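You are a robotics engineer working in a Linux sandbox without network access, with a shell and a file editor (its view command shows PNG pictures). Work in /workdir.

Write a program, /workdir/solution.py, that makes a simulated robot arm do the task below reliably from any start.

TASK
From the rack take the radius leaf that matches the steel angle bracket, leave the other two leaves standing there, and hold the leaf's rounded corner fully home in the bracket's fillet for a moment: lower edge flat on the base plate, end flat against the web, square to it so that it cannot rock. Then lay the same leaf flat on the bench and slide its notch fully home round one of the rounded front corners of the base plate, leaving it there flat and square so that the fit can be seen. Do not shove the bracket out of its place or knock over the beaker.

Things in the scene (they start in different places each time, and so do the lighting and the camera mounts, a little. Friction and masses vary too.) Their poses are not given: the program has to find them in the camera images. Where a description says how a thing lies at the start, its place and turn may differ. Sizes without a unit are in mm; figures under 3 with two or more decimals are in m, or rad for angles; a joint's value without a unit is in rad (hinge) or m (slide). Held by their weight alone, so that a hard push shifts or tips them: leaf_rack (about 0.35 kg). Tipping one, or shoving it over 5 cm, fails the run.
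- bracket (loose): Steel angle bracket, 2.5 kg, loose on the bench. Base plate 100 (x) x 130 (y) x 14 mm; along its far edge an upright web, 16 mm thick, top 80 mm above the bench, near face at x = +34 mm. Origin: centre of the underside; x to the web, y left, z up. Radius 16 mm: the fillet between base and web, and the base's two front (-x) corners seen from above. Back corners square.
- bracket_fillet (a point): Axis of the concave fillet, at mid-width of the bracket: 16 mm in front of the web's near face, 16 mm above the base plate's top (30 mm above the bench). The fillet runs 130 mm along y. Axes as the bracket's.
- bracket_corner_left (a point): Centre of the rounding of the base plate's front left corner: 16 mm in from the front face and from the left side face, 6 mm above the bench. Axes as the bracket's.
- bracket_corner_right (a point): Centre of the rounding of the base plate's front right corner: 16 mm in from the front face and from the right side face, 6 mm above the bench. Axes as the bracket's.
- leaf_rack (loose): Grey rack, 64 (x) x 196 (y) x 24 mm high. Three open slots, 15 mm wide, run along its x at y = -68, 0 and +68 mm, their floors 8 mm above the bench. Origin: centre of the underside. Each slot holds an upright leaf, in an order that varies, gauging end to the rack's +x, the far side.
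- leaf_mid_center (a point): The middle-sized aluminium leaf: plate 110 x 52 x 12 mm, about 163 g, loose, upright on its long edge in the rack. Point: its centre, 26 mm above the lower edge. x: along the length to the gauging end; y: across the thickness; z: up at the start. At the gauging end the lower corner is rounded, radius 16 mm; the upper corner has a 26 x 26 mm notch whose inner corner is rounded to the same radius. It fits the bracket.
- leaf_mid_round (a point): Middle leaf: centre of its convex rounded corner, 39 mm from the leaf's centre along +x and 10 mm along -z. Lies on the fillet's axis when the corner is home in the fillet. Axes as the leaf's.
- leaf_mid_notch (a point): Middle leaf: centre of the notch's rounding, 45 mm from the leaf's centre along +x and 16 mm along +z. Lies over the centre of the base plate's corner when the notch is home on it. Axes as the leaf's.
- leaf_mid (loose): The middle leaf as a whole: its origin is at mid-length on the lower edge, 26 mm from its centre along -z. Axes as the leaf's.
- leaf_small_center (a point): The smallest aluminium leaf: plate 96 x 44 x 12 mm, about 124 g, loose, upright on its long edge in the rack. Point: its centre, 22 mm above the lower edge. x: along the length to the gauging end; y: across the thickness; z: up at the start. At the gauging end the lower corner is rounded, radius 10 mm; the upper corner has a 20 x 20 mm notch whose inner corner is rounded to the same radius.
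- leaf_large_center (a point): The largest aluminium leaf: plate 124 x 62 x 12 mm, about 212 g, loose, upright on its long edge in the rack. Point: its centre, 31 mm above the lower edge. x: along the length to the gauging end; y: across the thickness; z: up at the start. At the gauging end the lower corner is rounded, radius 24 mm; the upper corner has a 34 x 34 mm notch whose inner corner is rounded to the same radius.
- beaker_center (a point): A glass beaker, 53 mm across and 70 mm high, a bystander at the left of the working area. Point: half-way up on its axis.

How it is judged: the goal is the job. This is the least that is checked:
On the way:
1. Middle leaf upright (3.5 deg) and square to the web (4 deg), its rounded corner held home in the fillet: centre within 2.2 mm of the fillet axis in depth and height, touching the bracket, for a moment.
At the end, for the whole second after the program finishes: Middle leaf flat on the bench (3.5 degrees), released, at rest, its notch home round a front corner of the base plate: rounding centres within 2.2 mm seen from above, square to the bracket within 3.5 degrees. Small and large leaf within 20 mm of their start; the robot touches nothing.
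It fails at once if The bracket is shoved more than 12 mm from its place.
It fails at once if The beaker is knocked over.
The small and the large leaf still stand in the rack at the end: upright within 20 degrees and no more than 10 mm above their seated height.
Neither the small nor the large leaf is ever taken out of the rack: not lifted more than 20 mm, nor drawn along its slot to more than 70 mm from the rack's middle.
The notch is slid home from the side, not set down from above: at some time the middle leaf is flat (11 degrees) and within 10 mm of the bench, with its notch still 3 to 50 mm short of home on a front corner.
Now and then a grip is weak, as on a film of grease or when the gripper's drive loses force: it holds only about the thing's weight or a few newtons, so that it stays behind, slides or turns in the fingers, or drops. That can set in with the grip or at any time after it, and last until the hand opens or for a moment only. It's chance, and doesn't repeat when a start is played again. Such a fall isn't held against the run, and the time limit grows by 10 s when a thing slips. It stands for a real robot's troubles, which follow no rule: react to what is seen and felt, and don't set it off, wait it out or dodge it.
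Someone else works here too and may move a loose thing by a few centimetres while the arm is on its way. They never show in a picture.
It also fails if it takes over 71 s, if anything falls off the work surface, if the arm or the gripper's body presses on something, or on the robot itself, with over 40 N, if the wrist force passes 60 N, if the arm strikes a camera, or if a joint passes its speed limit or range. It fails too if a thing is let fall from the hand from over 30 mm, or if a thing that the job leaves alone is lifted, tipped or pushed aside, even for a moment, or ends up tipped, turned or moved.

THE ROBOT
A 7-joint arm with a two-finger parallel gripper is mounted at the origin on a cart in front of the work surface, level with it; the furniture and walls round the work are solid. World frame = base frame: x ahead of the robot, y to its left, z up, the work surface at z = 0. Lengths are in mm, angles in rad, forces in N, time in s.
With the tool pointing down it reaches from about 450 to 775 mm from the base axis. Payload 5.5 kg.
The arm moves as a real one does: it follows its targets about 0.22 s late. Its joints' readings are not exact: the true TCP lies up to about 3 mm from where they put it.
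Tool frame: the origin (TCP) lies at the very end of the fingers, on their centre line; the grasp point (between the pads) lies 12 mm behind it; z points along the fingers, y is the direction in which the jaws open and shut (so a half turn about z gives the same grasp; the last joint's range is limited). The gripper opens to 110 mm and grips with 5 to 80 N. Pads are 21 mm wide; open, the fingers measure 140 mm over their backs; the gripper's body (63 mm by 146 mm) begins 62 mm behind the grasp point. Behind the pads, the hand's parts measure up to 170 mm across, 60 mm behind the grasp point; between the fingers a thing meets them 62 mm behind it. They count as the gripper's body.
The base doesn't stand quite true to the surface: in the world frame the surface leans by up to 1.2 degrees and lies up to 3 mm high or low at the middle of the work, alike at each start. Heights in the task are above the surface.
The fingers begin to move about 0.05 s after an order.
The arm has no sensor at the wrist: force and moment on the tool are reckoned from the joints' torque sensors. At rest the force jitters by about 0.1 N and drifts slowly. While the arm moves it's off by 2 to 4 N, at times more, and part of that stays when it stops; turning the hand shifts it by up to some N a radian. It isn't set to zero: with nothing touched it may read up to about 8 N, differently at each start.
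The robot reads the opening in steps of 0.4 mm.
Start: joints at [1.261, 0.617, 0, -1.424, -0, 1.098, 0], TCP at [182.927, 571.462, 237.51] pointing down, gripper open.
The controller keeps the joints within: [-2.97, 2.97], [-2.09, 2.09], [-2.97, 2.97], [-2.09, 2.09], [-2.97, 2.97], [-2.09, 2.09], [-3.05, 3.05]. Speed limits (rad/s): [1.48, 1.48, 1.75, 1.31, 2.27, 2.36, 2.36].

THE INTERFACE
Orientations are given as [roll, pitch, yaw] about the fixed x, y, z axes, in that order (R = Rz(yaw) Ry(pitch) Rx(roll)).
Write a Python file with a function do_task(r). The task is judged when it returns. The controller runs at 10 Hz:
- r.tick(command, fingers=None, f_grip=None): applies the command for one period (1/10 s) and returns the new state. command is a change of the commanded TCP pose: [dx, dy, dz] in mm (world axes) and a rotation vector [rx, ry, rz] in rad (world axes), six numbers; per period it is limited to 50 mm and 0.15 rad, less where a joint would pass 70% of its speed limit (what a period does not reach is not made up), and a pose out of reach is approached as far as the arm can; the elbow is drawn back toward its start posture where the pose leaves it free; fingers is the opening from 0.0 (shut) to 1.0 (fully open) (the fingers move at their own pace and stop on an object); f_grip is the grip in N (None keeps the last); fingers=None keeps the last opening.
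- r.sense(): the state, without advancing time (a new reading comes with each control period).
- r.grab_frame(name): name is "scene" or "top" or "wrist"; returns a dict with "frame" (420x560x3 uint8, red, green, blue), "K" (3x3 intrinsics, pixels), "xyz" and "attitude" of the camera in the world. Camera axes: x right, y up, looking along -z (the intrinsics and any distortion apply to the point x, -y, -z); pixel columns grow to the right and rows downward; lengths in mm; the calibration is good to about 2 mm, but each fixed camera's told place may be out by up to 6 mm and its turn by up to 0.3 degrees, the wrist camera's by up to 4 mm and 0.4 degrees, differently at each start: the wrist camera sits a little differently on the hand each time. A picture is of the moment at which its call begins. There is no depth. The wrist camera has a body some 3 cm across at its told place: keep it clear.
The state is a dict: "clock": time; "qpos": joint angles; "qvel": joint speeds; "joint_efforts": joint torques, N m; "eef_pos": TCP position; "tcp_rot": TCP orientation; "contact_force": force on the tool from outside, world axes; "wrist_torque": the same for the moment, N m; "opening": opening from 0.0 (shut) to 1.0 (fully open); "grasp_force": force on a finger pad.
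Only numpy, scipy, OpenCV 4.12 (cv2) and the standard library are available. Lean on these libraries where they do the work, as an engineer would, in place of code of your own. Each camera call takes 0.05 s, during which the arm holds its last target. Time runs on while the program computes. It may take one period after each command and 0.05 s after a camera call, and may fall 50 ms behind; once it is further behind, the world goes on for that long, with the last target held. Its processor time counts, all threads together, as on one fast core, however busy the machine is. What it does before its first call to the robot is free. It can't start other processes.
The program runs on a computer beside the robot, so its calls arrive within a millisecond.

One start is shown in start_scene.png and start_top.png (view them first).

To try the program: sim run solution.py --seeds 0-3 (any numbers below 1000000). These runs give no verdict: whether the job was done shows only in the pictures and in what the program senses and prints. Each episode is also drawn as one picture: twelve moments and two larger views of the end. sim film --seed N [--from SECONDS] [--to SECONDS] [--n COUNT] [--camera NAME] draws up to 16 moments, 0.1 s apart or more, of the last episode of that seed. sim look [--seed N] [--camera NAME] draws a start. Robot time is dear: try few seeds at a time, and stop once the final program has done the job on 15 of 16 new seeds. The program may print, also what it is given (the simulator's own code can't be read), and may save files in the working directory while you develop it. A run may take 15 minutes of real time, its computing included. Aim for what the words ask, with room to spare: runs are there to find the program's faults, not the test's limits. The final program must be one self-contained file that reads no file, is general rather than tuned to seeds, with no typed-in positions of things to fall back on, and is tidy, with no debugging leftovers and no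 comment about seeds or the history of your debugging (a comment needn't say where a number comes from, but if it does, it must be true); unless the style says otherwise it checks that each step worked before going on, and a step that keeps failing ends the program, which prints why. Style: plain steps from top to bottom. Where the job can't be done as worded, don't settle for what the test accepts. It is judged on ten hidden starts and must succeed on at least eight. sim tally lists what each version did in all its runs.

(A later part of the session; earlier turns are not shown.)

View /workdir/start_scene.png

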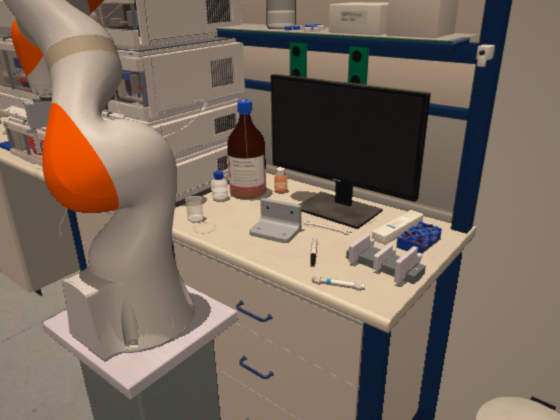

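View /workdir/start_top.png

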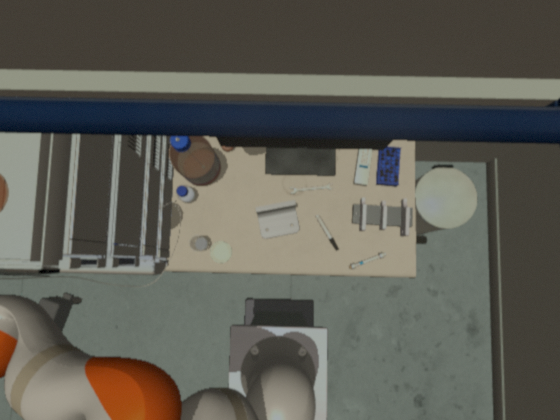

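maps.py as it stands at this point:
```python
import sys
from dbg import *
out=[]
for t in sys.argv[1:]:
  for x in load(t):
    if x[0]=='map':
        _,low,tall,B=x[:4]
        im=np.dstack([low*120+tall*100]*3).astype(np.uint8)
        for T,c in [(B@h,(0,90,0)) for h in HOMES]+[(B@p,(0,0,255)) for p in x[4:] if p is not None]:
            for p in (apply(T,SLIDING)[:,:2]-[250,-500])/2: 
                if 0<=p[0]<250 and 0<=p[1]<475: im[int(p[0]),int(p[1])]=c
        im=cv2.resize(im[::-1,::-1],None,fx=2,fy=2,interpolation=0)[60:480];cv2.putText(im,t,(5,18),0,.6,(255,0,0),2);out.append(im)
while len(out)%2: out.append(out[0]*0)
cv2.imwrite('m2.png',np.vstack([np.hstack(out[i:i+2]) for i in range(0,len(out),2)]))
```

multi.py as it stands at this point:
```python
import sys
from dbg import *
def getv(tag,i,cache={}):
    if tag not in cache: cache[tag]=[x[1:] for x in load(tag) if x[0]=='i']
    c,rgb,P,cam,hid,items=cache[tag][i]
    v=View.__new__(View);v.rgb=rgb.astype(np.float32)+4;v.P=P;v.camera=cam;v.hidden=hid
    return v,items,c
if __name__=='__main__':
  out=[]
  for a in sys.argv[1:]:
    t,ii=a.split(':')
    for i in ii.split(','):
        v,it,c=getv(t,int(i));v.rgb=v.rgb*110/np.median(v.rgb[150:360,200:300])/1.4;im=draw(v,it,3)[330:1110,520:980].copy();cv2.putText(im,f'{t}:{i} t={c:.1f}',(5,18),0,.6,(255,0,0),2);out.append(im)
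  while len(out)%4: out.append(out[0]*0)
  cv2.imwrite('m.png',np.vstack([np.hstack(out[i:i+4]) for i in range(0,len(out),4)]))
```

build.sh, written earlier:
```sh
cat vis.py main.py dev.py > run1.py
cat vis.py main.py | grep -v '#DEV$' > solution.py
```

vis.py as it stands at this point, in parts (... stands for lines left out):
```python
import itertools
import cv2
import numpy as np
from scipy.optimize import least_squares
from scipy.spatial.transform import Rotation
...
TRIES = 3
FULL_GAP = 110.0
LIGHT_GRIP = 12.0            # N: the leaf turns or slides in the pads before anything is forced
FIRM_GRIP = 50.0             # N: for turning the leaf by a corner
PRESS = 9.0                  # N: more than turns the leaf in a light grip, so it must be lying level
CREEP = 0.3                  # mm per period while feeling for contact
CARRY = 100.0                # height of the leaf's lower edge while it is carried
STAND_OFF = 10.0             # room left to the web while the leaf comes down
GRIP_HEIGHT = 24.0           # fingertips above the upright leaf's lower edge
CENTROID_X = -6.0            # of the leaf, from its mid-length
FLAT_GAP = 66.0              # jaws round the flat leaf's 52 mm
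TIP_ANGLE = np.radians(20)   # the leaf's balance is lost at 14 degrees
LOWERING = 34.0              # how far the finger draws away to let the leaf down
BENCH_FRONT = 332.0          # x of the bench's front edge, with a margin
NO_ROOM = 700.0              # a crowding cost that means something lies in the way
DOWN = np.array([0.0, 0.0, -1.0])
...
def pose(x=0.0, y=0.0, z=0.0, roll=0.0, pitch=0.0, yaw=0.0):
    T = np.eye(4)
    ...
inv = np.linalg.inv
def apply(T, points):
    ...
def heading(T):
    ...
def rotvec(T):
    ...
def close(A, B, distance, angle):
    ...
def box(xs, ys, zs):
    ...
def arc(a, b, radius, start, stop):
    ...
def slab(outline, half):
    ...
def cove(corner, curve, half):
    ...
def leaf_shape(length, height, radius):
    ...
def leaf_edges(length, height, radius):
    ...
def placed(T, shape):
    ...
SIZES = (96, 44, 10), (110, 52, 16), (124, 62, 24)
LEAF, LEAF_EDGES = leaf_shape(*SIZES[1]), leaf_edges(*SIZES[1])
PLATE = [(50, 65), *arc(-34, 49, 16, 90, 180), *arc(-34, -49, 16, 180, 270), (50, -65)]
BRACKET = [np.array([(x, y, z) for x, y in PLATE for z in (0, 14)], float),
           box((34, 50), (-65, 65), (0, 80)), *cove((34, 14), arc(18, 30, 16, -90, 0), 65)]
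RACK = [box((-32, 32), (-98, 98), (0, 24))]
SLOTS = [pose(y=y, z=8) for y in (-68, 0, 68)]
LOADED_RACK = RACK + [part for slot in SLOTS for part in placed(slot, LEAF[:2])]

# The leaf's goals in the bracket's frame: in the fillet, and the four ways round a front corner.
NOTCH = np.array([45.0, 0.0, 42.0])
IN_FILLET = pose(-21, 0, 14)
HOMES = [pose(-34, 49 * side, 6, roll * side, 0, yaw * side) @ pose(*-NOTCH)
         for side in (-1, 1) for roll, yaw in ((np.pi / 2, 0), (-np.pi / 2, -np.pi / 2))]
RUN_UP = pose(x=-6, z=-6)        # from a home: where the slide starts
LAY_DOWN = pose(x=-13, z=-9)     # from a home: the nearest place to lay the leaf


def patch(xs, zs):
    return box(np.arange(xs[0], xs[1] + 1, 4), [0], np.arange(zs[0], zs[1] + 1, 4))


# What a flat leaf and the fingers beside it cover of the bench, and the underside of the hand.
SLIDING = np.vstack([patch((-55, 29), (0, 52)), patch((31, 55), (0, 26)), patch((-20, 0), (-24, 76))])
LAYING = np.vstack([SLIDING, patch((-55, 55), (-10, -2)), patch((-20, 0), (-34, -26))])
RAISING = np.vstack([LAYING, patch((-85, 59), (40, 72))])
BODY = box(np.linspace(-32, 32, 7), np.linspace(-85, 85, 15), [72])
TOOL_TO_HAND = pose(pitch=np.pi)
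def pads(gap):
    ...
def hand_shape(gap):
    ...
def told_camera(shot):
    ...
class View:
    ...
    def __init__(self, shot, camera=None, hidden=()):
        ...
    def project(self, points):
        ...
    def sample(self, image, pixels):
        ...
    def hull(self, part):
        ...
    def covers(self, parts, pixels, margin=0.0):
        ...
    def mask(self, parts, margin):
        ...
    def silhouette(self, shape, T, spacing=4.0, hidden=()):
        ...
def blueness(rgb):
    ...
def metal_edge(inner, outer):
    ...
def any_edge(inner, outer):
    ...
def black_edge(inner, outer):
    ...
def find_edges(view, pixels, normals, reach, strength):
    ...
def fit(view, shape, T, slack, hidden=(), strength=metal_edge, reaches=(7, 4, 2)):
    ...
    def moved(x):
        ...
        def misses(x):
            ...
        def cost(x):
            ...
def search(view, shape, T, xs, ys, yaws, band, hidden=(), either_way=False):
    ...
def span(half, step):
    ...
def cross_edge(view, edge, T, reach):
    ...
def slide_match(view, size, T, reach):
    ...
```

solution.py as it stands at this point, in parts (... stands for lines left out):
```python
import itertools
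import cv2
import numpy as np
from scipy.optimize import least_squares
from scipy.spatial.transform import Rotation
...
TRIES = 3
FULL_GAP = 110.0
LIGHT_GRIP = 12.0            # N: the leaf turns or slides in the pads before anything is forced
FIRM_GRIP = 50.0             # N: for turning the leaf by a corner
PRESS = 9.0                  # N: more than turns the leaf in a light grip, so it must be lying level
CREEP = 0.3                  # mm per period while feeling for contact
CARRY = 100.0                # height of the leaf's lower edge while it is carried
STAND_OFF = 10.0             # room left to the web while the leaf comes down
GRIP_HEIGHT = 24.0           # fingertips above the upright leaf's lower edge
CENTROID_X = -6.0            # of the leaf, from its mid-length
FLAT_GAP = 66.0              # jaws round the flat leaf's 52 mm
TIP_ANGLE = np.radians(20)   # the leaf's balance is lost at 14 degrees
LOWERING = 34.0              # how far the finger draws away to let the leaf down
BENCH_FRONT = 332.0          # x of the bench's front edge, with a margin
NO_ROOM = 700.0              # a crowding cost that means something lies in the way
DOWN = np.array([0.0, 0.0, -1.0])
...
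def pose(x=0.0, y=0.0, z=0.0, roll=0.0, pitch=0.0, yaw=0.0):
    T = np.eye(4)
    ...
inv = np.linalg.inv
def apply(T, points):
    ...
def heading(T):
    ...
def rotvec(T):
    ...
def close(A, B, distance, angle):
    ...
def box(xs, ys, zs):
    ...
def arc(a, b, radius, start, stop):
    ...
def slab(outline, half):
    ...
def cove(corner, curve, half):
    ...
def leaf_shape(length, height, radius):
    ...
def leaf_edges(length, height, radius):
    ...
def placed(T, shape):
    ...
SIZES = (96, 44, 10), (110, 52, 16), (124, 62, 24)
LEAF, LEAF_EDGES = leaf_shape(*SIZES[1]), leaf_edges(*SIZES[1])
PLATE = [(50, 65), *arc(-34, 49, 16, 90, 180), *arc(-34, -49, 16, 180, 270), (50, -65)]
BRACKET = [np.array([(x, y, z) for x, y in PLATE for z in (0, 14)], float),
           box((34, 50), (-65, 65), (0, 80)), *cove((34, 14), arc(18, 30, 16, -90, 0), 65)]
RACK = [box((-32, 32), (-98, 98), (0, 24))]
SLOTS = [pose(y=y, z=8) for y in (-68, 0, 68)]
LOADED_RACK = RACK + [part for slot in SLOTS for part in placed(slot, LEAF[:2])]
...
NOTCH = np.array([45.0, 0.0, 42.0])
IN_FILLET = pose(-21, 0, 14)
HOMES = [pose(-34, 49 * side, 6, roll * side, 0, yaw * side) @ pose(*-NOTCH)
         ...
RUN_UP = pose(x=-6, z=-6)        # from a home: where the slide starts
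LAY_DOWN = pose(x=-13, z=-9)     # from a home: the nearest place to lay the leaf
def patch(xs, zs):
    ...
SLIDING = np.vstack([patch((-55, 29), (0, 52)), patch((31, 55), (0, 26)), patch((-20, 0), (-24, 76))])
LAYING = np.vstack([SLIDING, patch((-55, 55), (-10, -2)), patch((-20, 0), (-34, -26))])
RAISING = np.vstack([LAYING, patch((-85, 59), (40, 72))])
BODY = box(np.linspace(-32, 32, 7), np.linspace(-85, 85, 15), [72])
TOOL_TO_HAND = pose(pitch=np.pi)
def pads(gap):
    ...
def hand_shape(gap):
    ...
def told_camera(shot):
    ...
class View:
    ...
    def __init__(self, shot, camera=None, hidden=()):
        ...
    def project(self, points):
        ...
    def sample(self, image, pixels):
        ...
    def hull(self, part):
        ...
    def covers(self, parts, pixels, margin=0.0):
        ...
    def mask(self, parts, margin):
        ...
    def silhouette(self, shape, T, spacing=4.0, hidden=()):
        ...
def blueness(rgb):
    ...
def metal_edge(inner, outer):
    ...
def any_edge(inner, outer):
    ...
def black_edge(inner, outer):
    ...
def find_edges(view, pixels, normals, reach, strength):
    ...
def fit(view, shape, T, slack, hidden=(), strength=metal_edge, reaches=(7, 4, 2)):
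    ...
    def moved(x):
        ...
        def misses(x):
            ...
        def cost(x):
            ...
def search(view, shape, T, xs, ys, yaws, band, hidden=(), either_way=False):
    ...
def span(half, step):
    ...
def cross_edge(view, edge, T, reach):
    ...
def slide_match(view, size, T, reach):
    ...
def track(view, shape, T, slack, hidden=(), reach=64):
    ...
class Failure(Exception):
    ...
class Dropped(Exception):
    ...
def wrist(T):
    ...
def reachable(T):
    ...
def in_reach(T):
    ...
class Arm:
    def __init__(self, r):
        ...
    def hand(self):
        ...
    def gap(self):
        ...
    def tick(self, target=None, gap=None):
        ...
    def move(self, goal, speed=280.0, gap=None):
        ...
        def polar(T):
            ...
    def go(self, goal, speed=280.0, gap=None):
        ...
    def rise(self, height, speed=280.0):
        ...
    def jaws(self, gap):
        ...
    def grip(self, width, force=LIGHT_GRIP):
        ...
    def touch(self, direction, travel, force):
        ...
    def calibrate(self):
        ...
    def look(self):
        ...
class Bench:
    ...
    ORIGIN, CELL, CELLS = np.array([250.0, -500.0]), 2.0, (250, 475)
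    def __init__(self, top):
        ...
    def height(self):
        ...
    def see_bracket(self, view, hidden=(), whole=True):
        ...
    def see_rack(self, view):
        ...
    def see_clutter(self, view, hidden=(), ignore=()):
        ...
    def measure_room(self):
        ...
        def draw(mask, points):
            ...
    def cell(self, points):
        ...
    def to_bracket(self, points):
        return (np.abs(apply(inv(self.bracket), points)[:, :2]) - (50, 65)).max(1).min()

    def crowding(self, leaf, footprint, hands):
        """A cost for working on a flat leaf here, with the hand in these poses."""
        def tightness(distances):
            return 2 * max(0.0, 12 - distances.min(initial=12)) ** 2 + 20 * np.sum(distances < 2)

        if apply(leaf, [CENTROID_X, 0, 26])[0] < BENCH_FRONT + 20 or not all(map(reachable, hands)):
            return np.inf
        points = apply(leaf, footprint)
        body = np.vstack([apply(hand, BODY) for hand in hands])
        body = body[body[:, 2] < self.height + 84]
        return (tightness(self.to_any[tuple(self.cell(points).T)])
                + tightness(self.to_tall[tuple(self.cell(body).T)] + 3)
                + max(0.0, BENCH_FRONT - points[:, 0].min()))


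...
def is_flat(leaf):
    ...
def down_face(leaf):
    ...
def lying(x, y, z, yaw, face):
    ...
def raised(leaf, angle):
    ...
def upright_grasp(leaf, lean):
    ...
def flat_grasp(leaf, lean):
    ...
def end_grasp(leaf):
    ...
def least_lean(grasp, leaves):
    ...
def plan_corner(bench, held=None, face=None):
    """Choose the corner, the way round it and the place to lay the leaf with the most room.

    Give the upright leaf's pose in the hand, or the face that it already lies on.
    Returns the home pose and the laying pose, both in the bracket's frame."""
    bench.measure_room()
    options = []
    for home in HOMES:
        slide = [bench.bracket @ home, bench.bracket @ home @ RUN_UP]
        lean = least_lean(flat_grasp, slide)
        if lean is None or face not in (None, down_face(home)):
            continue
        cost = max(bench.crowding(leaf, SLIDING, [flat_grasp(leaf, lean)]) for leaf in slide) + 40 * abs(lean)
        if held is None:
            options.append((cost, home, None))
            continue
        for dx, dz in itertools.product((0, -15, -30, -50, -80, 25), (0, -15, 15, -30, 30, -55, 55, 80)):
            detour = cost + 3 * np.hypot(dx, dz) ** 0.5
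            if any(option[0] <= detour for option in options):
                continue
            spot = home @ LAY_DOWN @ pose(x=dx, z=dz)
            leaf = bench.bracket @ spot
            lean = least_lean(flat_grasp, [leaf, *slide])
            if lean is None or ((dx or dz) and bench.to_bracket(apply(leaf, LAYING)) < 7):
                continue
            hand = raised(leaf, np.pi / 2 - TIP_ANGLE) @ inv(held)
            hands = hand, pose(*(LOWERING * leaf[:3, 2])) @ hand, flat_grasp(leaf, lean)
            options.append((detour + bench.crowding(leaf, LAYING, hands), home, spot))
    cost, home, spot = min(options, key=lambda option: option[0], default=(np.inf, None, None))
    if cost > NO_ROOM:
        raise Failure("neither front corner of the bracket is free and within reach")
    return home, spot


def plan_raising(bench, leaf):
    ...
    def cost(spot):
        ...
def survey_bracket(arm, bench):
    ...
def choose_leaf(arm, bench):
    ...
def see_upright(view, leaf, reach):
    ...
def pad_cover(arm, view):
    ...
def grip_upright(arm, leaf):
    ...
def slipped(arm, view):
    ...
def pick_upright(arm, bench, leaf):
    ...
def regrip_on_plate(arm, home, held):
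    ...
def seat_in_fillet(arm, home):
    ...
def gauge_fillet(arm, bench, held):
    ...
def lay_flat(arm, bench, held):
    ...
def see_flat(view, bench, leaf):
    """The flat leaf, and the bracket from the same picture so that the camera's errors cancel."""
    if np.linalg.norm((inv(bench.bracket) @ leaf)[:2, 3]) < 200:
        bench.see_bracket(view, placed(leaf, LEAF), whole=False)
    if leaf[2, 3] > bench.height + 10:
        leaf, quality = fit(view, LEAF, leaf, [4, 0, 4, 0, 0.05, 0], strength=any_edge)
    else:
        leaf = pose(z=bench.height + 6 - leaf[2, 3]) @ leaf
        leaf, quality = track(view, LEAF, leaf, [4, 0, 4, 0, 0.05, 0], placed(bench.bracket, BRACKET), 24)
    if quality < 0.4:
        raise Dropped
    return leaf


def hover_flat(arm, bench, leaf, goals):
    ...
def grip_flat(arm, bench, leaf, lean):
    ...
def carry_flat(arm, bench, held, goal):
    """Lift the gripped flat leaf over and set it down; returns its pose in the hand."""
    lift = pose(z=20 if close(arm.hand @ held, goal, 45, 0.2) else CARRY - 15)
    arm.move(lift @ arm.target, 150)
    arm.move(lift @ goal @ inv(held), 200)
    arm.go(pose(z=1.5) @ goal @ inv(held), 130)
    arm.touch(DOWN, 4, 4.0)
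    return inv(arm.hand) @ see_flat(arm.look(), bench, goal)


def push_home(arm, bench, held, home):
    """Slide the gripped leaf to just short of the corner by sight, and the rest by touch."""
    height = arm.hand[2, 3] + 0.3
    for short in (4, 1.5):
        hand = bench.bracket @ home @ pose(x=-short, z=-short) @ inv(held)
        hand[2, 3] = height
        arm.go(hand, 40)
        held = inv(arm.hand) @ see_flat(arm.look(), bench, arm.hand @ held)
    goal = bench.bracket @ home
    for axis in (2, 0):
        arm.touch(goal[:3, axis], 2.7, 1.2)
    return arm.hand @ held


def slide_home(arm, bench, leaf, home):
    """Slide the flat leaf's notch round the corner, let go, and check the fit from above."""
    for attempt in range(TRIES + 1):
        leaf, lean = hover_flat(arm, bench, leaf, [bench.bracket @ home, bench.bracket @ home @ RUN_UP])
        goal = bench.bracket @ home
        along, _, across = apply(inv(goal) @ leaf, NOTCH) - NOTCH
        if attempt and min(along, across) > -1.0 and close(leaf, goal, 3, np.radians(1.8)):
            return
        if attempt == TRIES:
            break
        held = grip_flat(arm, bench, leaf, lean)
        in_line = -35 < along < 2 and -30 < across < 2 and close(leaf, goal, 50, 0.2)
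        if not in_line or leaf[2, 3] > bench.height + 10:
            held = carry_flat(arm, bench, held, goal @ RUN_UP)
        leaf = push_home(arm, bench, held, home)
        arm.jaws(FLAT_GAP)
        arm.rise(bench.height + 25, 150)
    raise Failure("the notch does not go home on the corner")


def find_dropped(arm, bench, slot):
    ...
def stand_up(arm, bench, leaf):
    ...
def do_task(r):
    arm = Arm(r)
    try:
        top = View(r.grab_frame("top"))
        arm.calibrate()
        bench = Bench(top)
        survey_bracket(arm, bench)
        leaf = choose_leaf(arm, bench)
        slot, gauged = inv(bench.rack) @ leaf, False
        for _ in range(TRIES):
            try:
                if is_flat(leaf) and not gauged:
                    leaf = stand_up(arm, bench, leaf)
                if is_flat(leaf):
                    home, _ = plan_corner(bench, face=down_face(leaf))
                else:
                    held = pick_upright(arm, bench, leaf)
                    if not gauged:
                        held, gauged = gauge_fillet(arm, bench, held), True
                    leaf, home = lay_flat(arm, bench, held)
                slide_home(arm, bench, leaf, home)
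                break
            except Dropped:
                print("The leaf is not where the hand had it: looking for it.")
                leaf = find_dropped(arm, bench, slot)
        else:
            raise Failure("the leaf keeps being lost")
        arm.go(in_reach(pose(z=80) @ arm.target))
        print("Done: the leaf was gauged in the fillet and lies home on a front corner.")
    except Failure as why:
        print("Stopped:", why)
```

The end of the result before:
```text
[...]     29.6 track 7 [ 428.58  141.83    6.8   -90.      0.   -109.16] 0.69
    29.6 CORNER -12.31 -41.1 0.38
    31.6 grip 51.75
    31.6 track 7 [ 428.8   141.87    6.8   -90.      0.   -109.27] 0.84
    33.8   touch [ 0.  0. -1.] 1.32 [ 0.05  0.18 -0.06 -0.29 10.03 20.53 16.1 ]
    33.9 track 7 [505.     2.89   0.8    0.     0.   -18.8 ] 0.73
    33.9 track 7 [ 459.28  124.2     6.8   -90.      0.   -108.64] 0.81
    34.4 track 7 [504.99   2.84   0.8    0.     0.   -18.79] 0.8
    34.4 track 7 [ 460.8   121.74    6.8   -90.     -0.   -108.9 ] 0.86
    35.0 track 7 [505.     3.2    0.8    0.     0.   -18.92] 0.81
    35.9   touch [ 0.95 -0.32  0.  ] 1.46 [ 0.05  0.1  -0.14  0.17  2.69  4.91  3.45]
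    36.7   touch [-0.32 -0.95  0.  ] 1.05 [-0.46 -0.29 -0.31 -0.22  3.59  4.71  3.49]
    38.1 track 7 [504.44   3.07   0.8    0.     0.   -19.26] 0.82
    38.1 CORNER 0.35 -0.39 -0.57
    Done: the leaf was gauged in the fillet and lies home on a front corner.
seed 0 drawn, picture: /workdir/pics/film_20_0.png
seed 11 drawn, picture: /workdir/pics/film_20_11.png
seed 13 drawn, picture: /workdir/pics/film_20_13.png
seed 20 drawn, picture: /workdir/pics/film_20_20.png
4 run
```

```bash
cd /workdir; python3 maps.py 57303 49806 58402 48264; python3 - <<'E'
from multi import *
out=[]
for t in (58402,57303,48264):
  for k in (0,1):
    i=-1
    v,it,c=getv(t,i);it=it+getv(t,i-1)[1];v.rgb=v.rgb*110/np.median(v.rgb[150:360,200:300])/1.4;im=draw(v,it*k,3)[150:950,450:1200].copy();out.append(im)
cv2.imwrite('m.png',np.vstack([np.hstack(out[i::2]) for i in range(2)]))
E
```

View /workdir/m.png

View /workdir/m2.png

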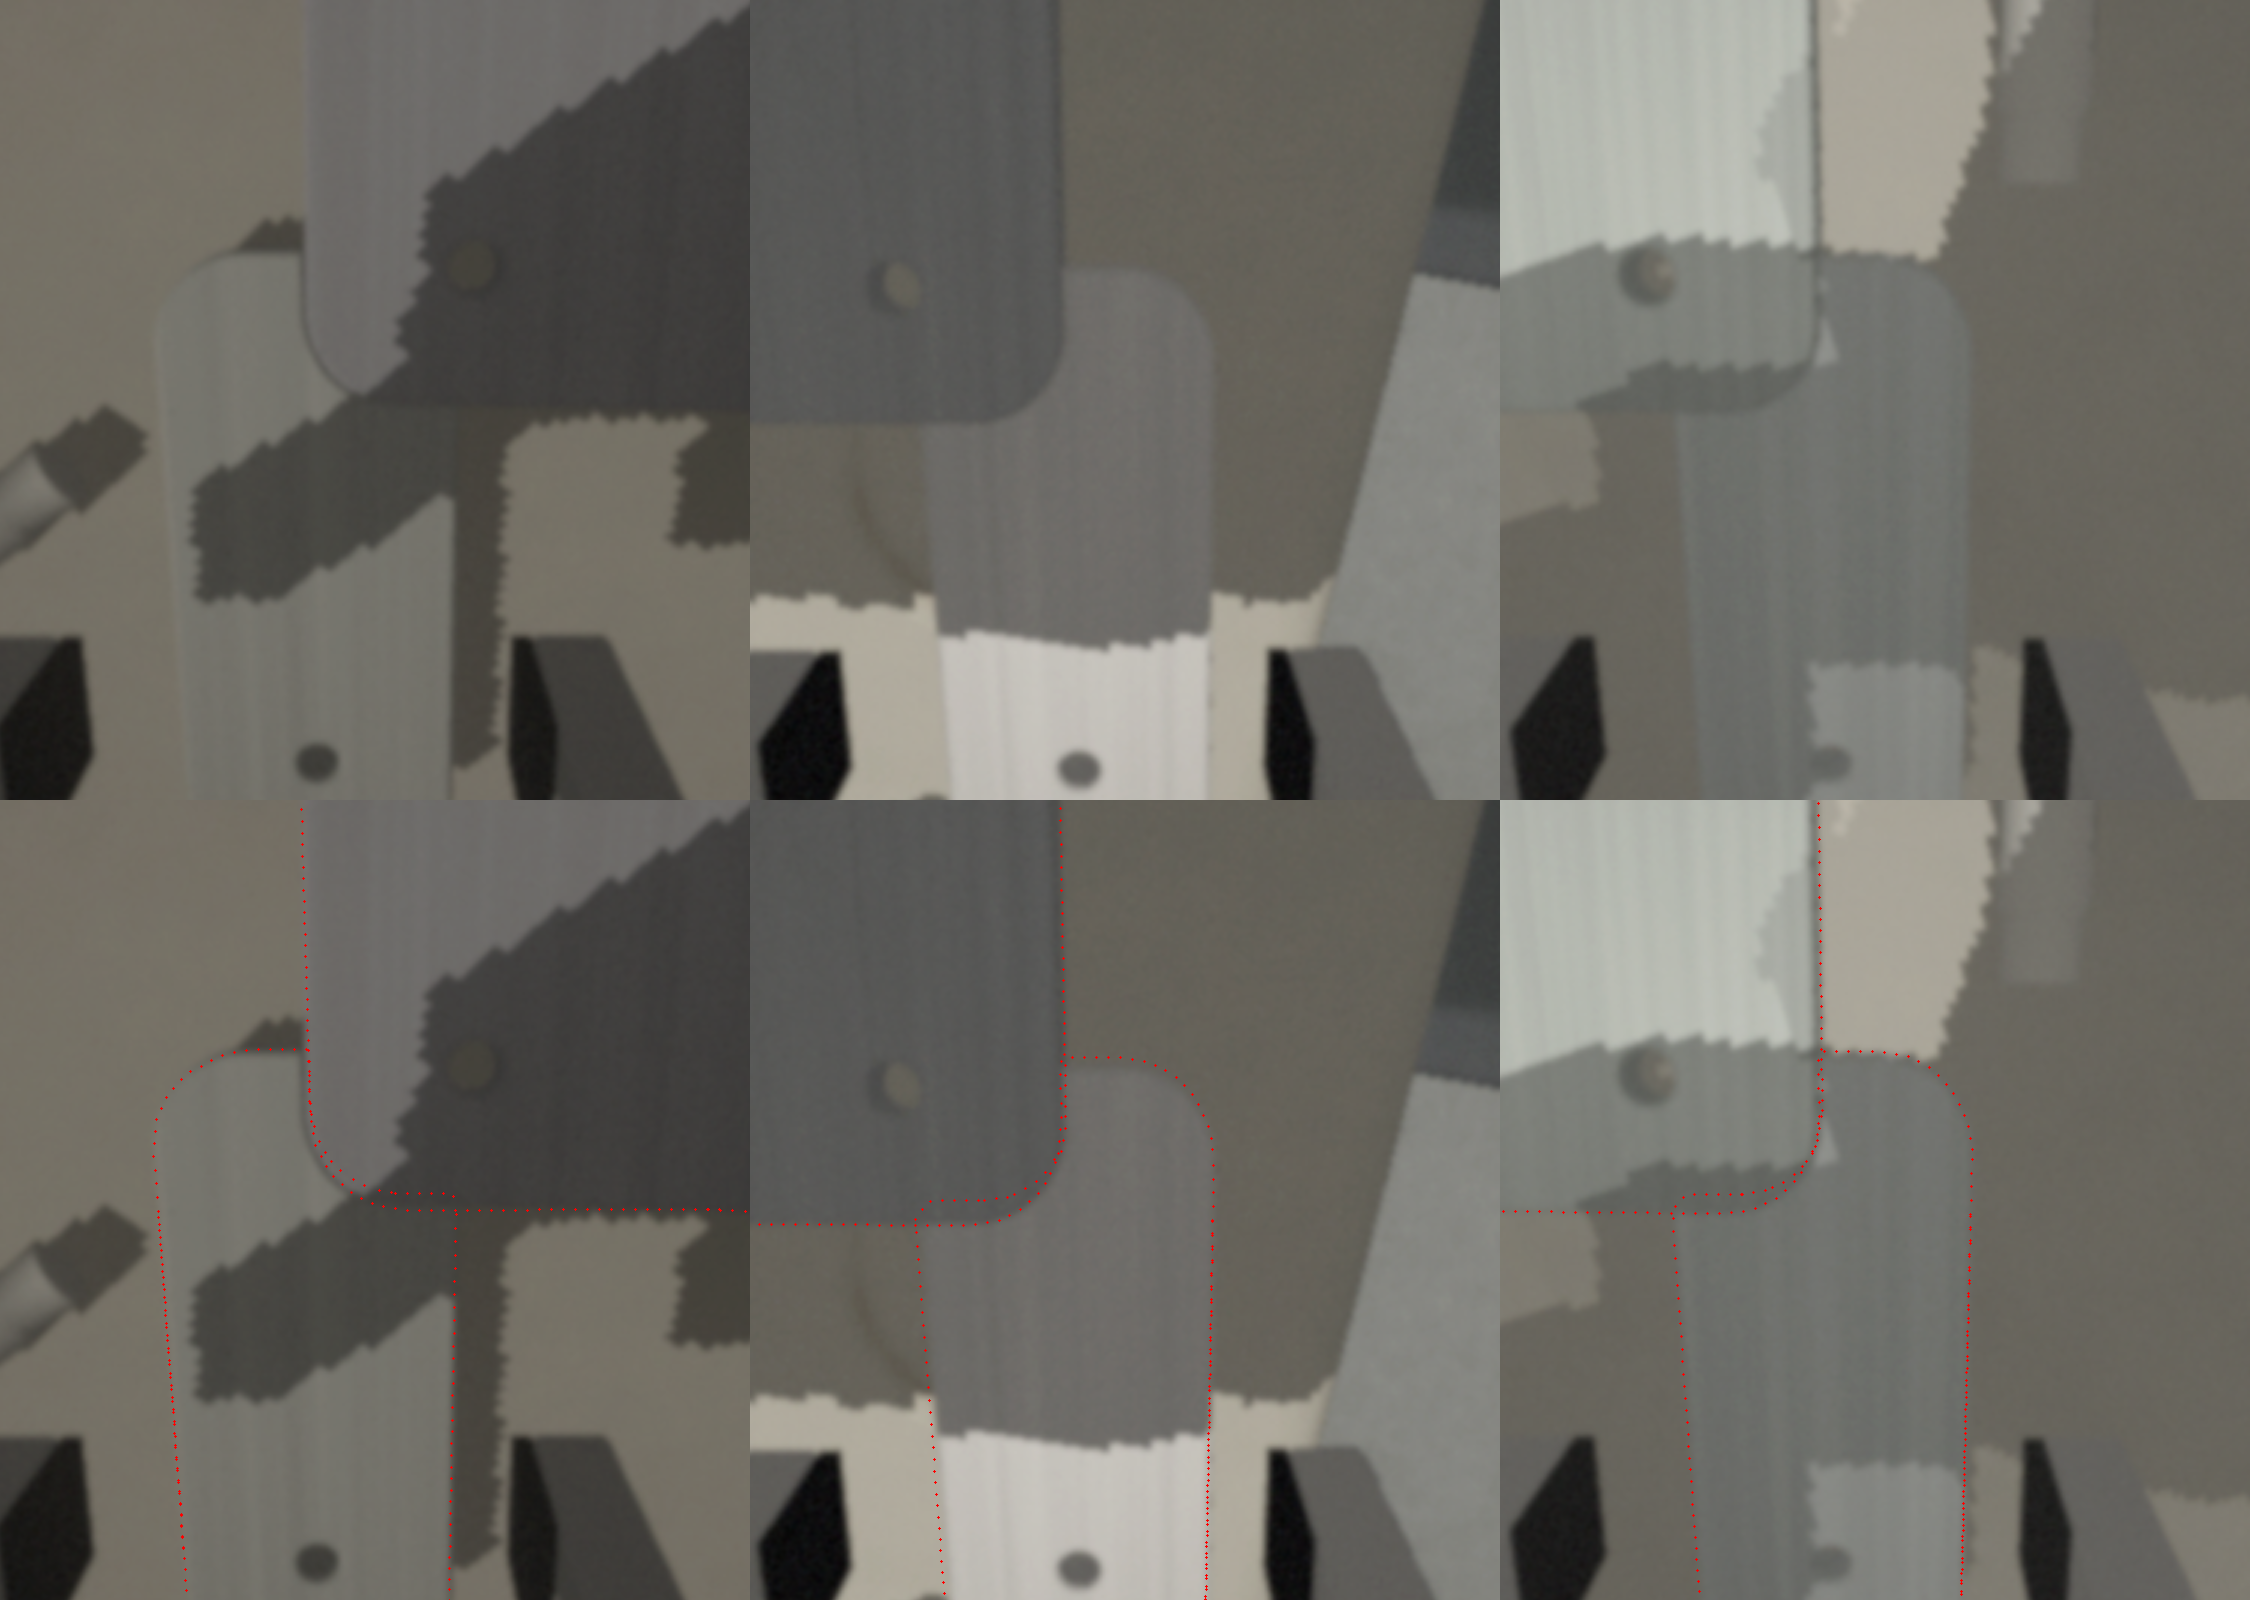

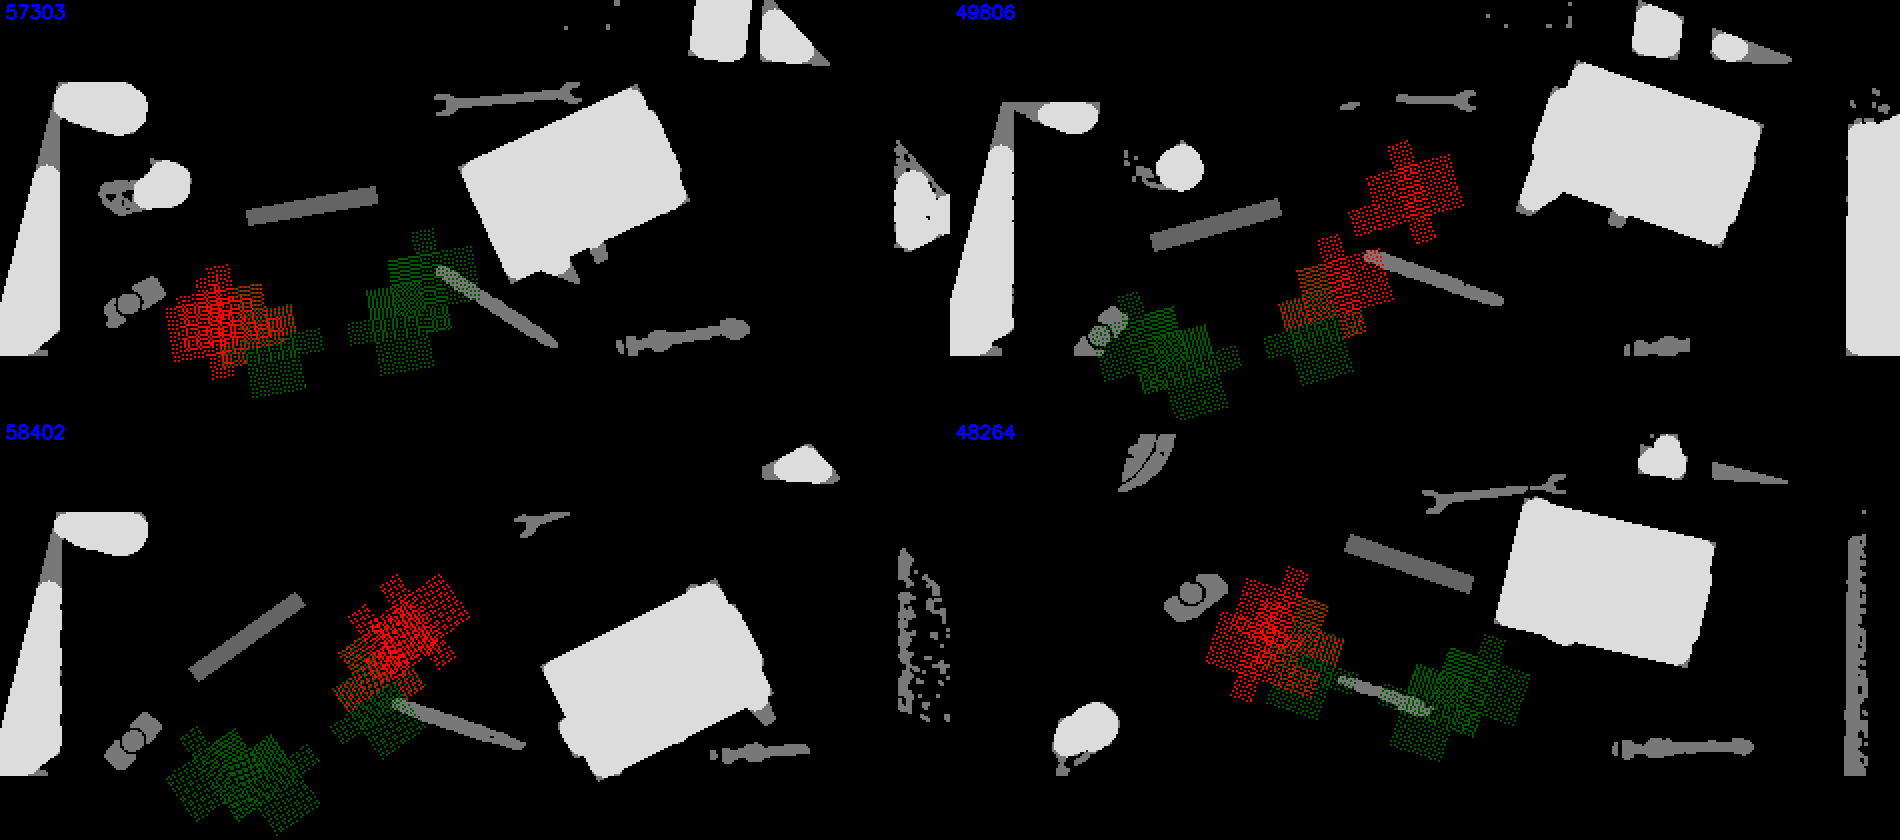

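```bash
cd /workdir; python3 - <<'E'
s=open('main.py').read()
s=s.replace("itertools.product((0, -15, -30, -50, -80, 25), (0, -15, 15, -30, 30, -55, 55, 80)):","LAY_SHIFTS:")
s=s.replace("            if any(option[0] <= detour for option in options):\n                continue\n","            if detour > min([NO_ROOM] + [option[0] for option in options]):\n                break\n")
s=s.replace("BENCH_FRONT + 20 or","BENCH_FRONT + 12 or").replace("+ max(0.0, BENCH_FRONT - points[:, 0].min()))","+ 0.06 * max(0.0, BENCH_FRONT - points[:, 0].min()) ** 2)")
s=s.replace("track(view, LEAF, leaf, [4, 0, 4, 0, 0.05, 0]","track(view, LEAF, leaf, [4, 1, 4, 0, 0.05, 0]")
s=s.replace('''    arm.go(pose(z=1.5) @ goal @ inv(held), 130)
    arm.touch(DOWN, 4, 4.0)''','''    arm.go(pose(z=3) @ goal @ inv(held), 130)
    arm.touch(DOWN, 7, 4.0)
    arm.go(pose(z=0.1) @ arm.target)''')
s=s.replace('''and the rest by touch."""
    height''','''and the rest by touch.

    Returns the leaf's pose and whether both of the notch's faces were felt to meet the plate."""
    height''')
s=s.replace('''    for axis in (2, 0):
        arm.touch(goal[:3, axis], 2.7, 1.2)
    return arm.hand @ held''','''    felt = [arm.touch(goal[:3, axis], 2.7, 1.2) for axis in (2, 0)]
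    return arm.hand @ held, all(felt)''')
s=s.replace("        leaf = push_home(","        leaf, felt = push_home(").replace('''from above."""
    for attempt in range(TRIES + 1):''','''from above."""
    felt = False
    for attempt in range(TRIES + 1):''')
s=s.replace("if attempt and min(along, across) > -1.0 and close(leaf, goal, 3, np.radians(1.8)):","if attempt and np.hypot(along, across) < (1.8 if felt else 1.0) and close(leaf, goal, 5, 0.035):")
s=s.replace("        slot, gauged = inv(bench.rack) @ leaf, False\n","        slot, gauged = inv(bench.rack) @ leaf, False\n        if TEST: leaf = TEST(arm, bench, leaf, slot)  #DEV\n")
open('main.py','w').write(s)
s=open('vis.py').read()
s=s.replace('''

def patch(''','''LAY_SHIFTS = sorted(itertools.product(range(-100, 161, 20), range(-140, 101, 20)), key=np.linalg.norm)


def patch(''').replace("lay the leaf\n\nLAY_SH","lay the leaf\nLAY_SH")
open('vis.py','w').write(s)
open('dev.py','a').write('TEST=None\n')
E
cat > test1.py <<'E'
def TEST(arm,bench,leaf,slot):
    held=pick_upright(arm,bench,leaf)
    arm.go(in_reach(pose(z=CARRY-14)@bench.bracket@IN_FILLET@pose(x=-10)@inv(held)))
    lay_flat(arm,bench,held)
    log('TEST START')
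    return find_dropped(arm,bench,slot)
E
sh build.sh; cat run1.py test1.py > run2.py; sim run run1.py --seeds 11 > o.txt; sim run run2.py --seeds 1,8 >> o.txt; grep -v 'track 7.* \(0.9\|1.0\|0.8\)' o.txt | grep -v 'cover\|rack \['
```

```text
seed 11: ran (60.2 s, 4.4 s of it while the program computed)
  peaks (forces smoothed over 0.04 s; joint_speed as a share of its limit): {'wrist_N': 26.42, 'joint_speed': 0.49}
  printed:
    tag 037780
    0.1 cal [-2.97 -0.98 -0.34 -0.02 -0.    0.02] 0.87
    0.4 top [416.   171.     0.     0.     0.    13.75] 0.97 [ 532.   -256.      0.      0.      0.    -20.63] 0.59
    6.4 sizes [0.61 0.43 0.43 0.36 0.6  0.3  0.25 0.4  0.72] [1.51 1.93 1.31]
    7.8 upright [ 535.85 -249.98    8.34    0.      0.    -19.25] 0.62 0.66
    9.2 grip 11.91
    14.1 track 7 [422.8  171.73  -1.51   0.     0.    15.54] 0.7
    17.9   touch [ 0.  0. -1.] 4.12 [-0.86 -0.84 -1.19  6.08 21.39 24.95 16.48]
    19.7   touch [0.96 0.27 0.  ] 3.25 [ 0.3   0.07 -0.3   1.57  3.97  5.79  3.39]
    20.3   touch [ 0.  0. -1.] 0.43 [ 0.   -1.11 -0.27  6.78 22.73 26.81 19.23]
    20.3 FILLET True -0.3 -2.2
    21.1 hold [-4.46  1.18  3.21]
    21.5   home [-79. -91.   6. -90.   0.   0.] 68.41 0.26
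    21.5   home [-76. -94.   6.  90.   0.  90.] 678.47 -0.26
    21.5   home [-79.  91.   6.  90.   0.   0.] inf 0.17
    21.5   home [-76.  94.   6. -90.   0. -90.] inf 0.0
    21.5 plan 107.83 [-79. -91.   6. -90.   0.   0.] [ 120.    0. -120.    0.    0.    0.]
    24.6 track 7 [423.39 171.74  -0.55   0.     0.    15.79] 0.0
    26.4   touch [ 0.  0. -1.] 1.3 [ 0.26  0.45  0.43  0.66  7.89 17.16 13.74]
    30.3 CORNER 106.41 -128.83 -0.12
    32.3 grip 51.75
    32.3 track 7 [509.79 -32.27   6.17 -90.     0.    16.35] 0.77
    The leaf is not where the hand had it: looking for it.
    32.7 DROPPED
    35.3 fallen? -1 6 [ 510.04  -31.35    5.45   90.      0.   -163.88] 0.63 0.5
    35.6 fallen? 1 6 [510.3  -31.28   5.45 -90.     0.    15.95] 0.83 0.7
    35.6   home [-79. -91.   6. -90.   0.   0.] 68.41 0.26
    35.6   home [-76.  94.   6. -90.   0. -90.] inf 0.0
    35.6 plan 68.41 [-79. -91.   6. -90.   0.   0.] None
    37.2 CORNER 106.5 -128.43 -0.1
    39.2 grip 51.75
    39.3 track 7 [509.48 -31.53   6.21 -90.     0.    15.59] 0.72
    44.3   touch [ 0.  0. -1.] 4.06 [-0.4  -0.36 -0.14 -0.44  9.75 22.72 17.31]
    44.8 track 7 [367.81  55.08   5.   -90.     0.    16.09] 0.37
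    The leaf is not where the hand had it: looking for it.
    44.8 DROPPED
    47.7 fallen? -1 6 [ 366.68   55.49    5.45   90.      0.   -163.83] 0.47 0.64
    48.3 fallen? -1 20 [362.56 104.61  19.45  90.     0.    15.03] 0.79 0.53
    48.5 fallen? 1 6 [323.13 150.98   5.45 -90.     0.    90.53] 0.43 0.25
    48.8 fallen? 1 20 [375.67  57.52  19.45 -90.     0.    16.28] 0.9 0.6
    48.8   home [-79. -91.   6. -90.   0.   0.] 66.09 0.26
    48.8   home [-76.  94.   6. -90.   0. -90.] inf 0.0
    48.8 plan 66.09 [-79. -91.   6. -90.   0.   0.] None
    50.4 flat high [374.29  58.18  19.45 -90.     0.    16.16] 0.4
    50.4 CORNER -0.17 -4.88 -0.31
    54.7   NO touch [ 0.  0. -1.] [ 0.    0.42  0.27  0.12 -0.22 -0.46 -0.32 -0.33 -0.3  -0.14 -0.02 -0.09  0.07  0.22  0.32  0.23  0.25  0.21  0.4   0.34  0.46  0.14  0.09 -0.11  0.28  0.41  0.38]
    55.2 grip 0.37
    The leaf is not where the hand had it: looking for it.
    55.2 DROPPED
    57.8 fallen? -1 6 [ 366.67   55.38    5.45   90.      0.   -163.77] 0.5 0.65
    58.2 fallen? -1 20 [361.34 107.41  19.45  90.     0.    15.91] 0.81 0.41
    58.5 fallen? 1 6 [322.5  151.91   5.45 -90.     0.    90.79] 0.47 0.3
    58.9 fallen? 1 20 [375.5   57.45  19.45 -90.     0.    16.2 ] 0.93 0.62
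    Stopped: the leaf keeps being lost
seed 11 drawn, picture: /workdir/pics/film_21_11.png
1 run
seed 1: stopped at 81.00 s: out of time (81.0 s, 2.79 s of it while the program computed)
  peaks (forces smoothed over 0.04 s; joint_speed as a share of its limit): {'wrist_N': 22.71, 'joint_speed': 0.7}
  printed:
    tag 056757
    0.1 cal [-1.14  2.91  1.86  0.    0.    0.01] 0.92
    0.3 top [542.   122.     0.     0.     0.     6.88] 0.89 [ 392. -221.    0.    0.    0.    0.] 0.66
    6.9 sizes [0.41 0.25 0.32 0.25 0.26 0.54 0.37 0.71 0.59] [1.17 1.26 1.67]
    8.4 upright [ 391.92 -156.44    7.26    0.      0.     -0.65] 0.74 0.73
    9.8 grip 11.91
    The leaf slipped as it was lifted: setting it back.
    15.4 upright [ 391.75 -156.03    7.26    0.      0.     -0.59] 0.78 0.65
    16.8 grip 11.91
    20.5   home [-79. -91.   6. -90.   0.   0.] 488.0 0.0
    20.5   home [-76. -94.   6.  90.   0.  90.] 2.0 0.0
    20.5   home [-79.  91.   6.  90.   0.   0.] 46.2 0.0
    20.5   home [-76.  94.   6. -90.   0. -90.] 2.0 0.0
    20.5 plan 2.0 [-76. -94.   6.  90.   0.  90.] [0. 0. 0. 0. 0. 0.]
    25.8   touch [ 0.  0. -1.] 2.76 [ 0.45  0.57  0.09  2.23  8.05 13.77 11.16]
    28.4 TEST START
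    32.0 fallen? -1 6 [456.58   3.27   6.43  90.     0.    95.58] 0.64 0.77
    32.5 fallen? -1 20 [460.97   4.37  20.43  90.     0.    95.64] 0.89 0.56
    32.9 fallen? 1 6 [456.39   4.34   6.43 -90.     0.   -86.76] 0.51 0.51
    33.3 fallen? 1 20 [511.32   9.46  20.43 -90.     0.    95.25] 0.82 0.52
    33.3 raise here inf
    33.5 raise at 67.79 [481.08   5.98   6.43  90.     0.    -2.39]
    37.6 grip 51.75
    37.7 track 7 [541.75 114.57   0.43   0.     0.     5.49] 0.77
    37.7 track 7 [457.31   1.16   6.63  90.     0.    95.11] 0.77
    43.0   touch [ 0.  0. -1.] 3.26 [ 0.16  0.12 -0.18  1.13  8.4  10.49  6.9 ]
    43.4 track 7 [480.96   6.04   6.61  90.     0.    -2.37] 0.67
    46.9 track 7 [545.87 125.86   0.43   0.     0.     5.04] 0.75
    47.0 track 7 [482.53  11.16   6.94  90.     0.    -1.19] 0.67
    48.2 grip 83.4
    54.5   touch [ 0.  0. -1.] 6.82 [0.75 1.   0.94 2.72 5.64 6.84 7.48]
    57.4 resync [476.65  17.28  76.94   0.     0.    -1.19] [480.1   18.93  70.61  -4.69  -8.09 -15.3 ]
    58.4 upright [485.85  16.92   0.94   0.     0.    -1.08] 0.55 0.33
    59.8 grip 11.91
    66.9   touch [ 0.  0. -1.] 2.36 [-0.03 -0.   -0.06 -0.19 12.12 21.34 14.89]
    69.0   touch [1.   0.08 0.  ] 4.29 [-0.49 -0.41 -0.41 -0.15  2.51  4.45  2.49]
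    69.5   touch [ 0.  0. -1.] 0.16 [ 0.    0.22  0.74 11.91 21.51 16.68]
    69.5 FILLET True 0.76 -0.28
    70.4 hold [-7.93 -3.55  6.84]
    70.7   home [-79. -91.   6. -90.   0.   0.] 448.0 0.0
    70.7   home [-76. -94.   6.  90.   0.  90.] 2.0 0.0
    70.7   home [-79.  91.   6.  90.   0.   0.] 8.05 0.0
    70.7   home [-76.  94.   6. -90.   0. -90.] 2.0 0.0
    70.7 plan 2.0 [-76. -94.   6.  90.   0.  90.] [0. 0. 0. 0. 0. 0.]
    76.0   touch [ 0.  0. -1.] 1.88 [-0.11  0.29  0.43  1.17  6.96 13.35 10.8 ]
    79.9 CORNER -12.38 -17.02 -0.36
seed 8: stopped at 41.67 s: the force at the wrist passed 60 N (41.67 s, 2.52 s of it while the program computed)
  peaks (forces smoothed over 0.04 s; joint_speed as a share of its limit): {'wrist_N': 60.24, 'joint_speed': 0.56}
  printed:
    tag 035592
    0.1 cal [-0.64  1.57  1.88 -0.04  0.   -0.01] 0.84
    0.3 top [416.   234.     0.     0.     0.    41.25] 1.0 [ 504.   -207.      0.      0.      0.      6.88] 0.86
    4.1 track 7 [417.69 238.98  -0.81   0.     0.    38.64] 0.72
    6.3 sizes [0.29 0.4  0.72 0.52 0.74 0.56 0.89 0.42 0.43] [1.85 2.36 1.66]
    7.5 upright [ 501.28 -203.2     8.77    0.      0.      5.72] 0.63 0.67
    8.9 grip 11.91
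    13.5   home [-79. -91.   6. -90.   0.   0.] 3.49 0.09
    13.5   home [-76. -94.   6.  90.   0.  90.] 0.73 0.0
    13.5   home [-79.  91.   6.  90.   0.   0.] inf 0.17
    13.5   home [-76.  94.   6. -90.   0. -90.] inf 0.0
    13.5 plan 0.73 [-76. -94.   6.  90.   0.  90.] [0. 0. 0. 0. 0. 0.]
    16.4 track 7 [418.31 237.72  -0.81   0.     0.    38.77] 0.72
    18.4   touch [ 0.  0. -1.] 2.0 [-0.11 -0.13 -0.03  1.47  6.34  7.96  6.64]
    21.0 TEST START
    25.1 fallen? -1 6 [415.92 103.16   5.19  90.     0.   128.56] 0.95 0.64
    25.4 fallen? -1 20 [422.21 100.8   19.19  90.     0.   128.69] 0.98 0.53
    25.8 fallen? 1 6 [454.78 134.36   5.19 -90.     0.   128.37] 0.75 0.68
    26.2 fallen? 1 20 [455.84 134.87  19.19 -90.     0.   128.62] 0.89 0.56
    26.2 raise here inf
    26.4 raise at 321.62 [521.99 -14.08   5.19  90.     0.    -4.4 ]
    29.2 track 7 [418.9  237.99  -0.81   0.     0.    39.93] 0.57
    31.2 grip 51.75
    31.4 track 7 [418.41 237.74  -0.81   0.     0.    39.68] 0.67
    37.0   touch [ 0.  0. -1.] 2.6 [-0.14 -0.31  0.94  2.66  8.98 12.94 10.21]
    37.3 track 7 [521.91 -14.     5.21  90.     0.    -4.43] 0.71
    40.8 track 7 [524.43  -4.5    5.17  90.     0.    -3.37] 0.59
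seed 1 drawn, picture: /workdir/pics/film_23_1.png
seed 8 drawn, picture: /workdir/pics/film_23_8.png
2 run
```

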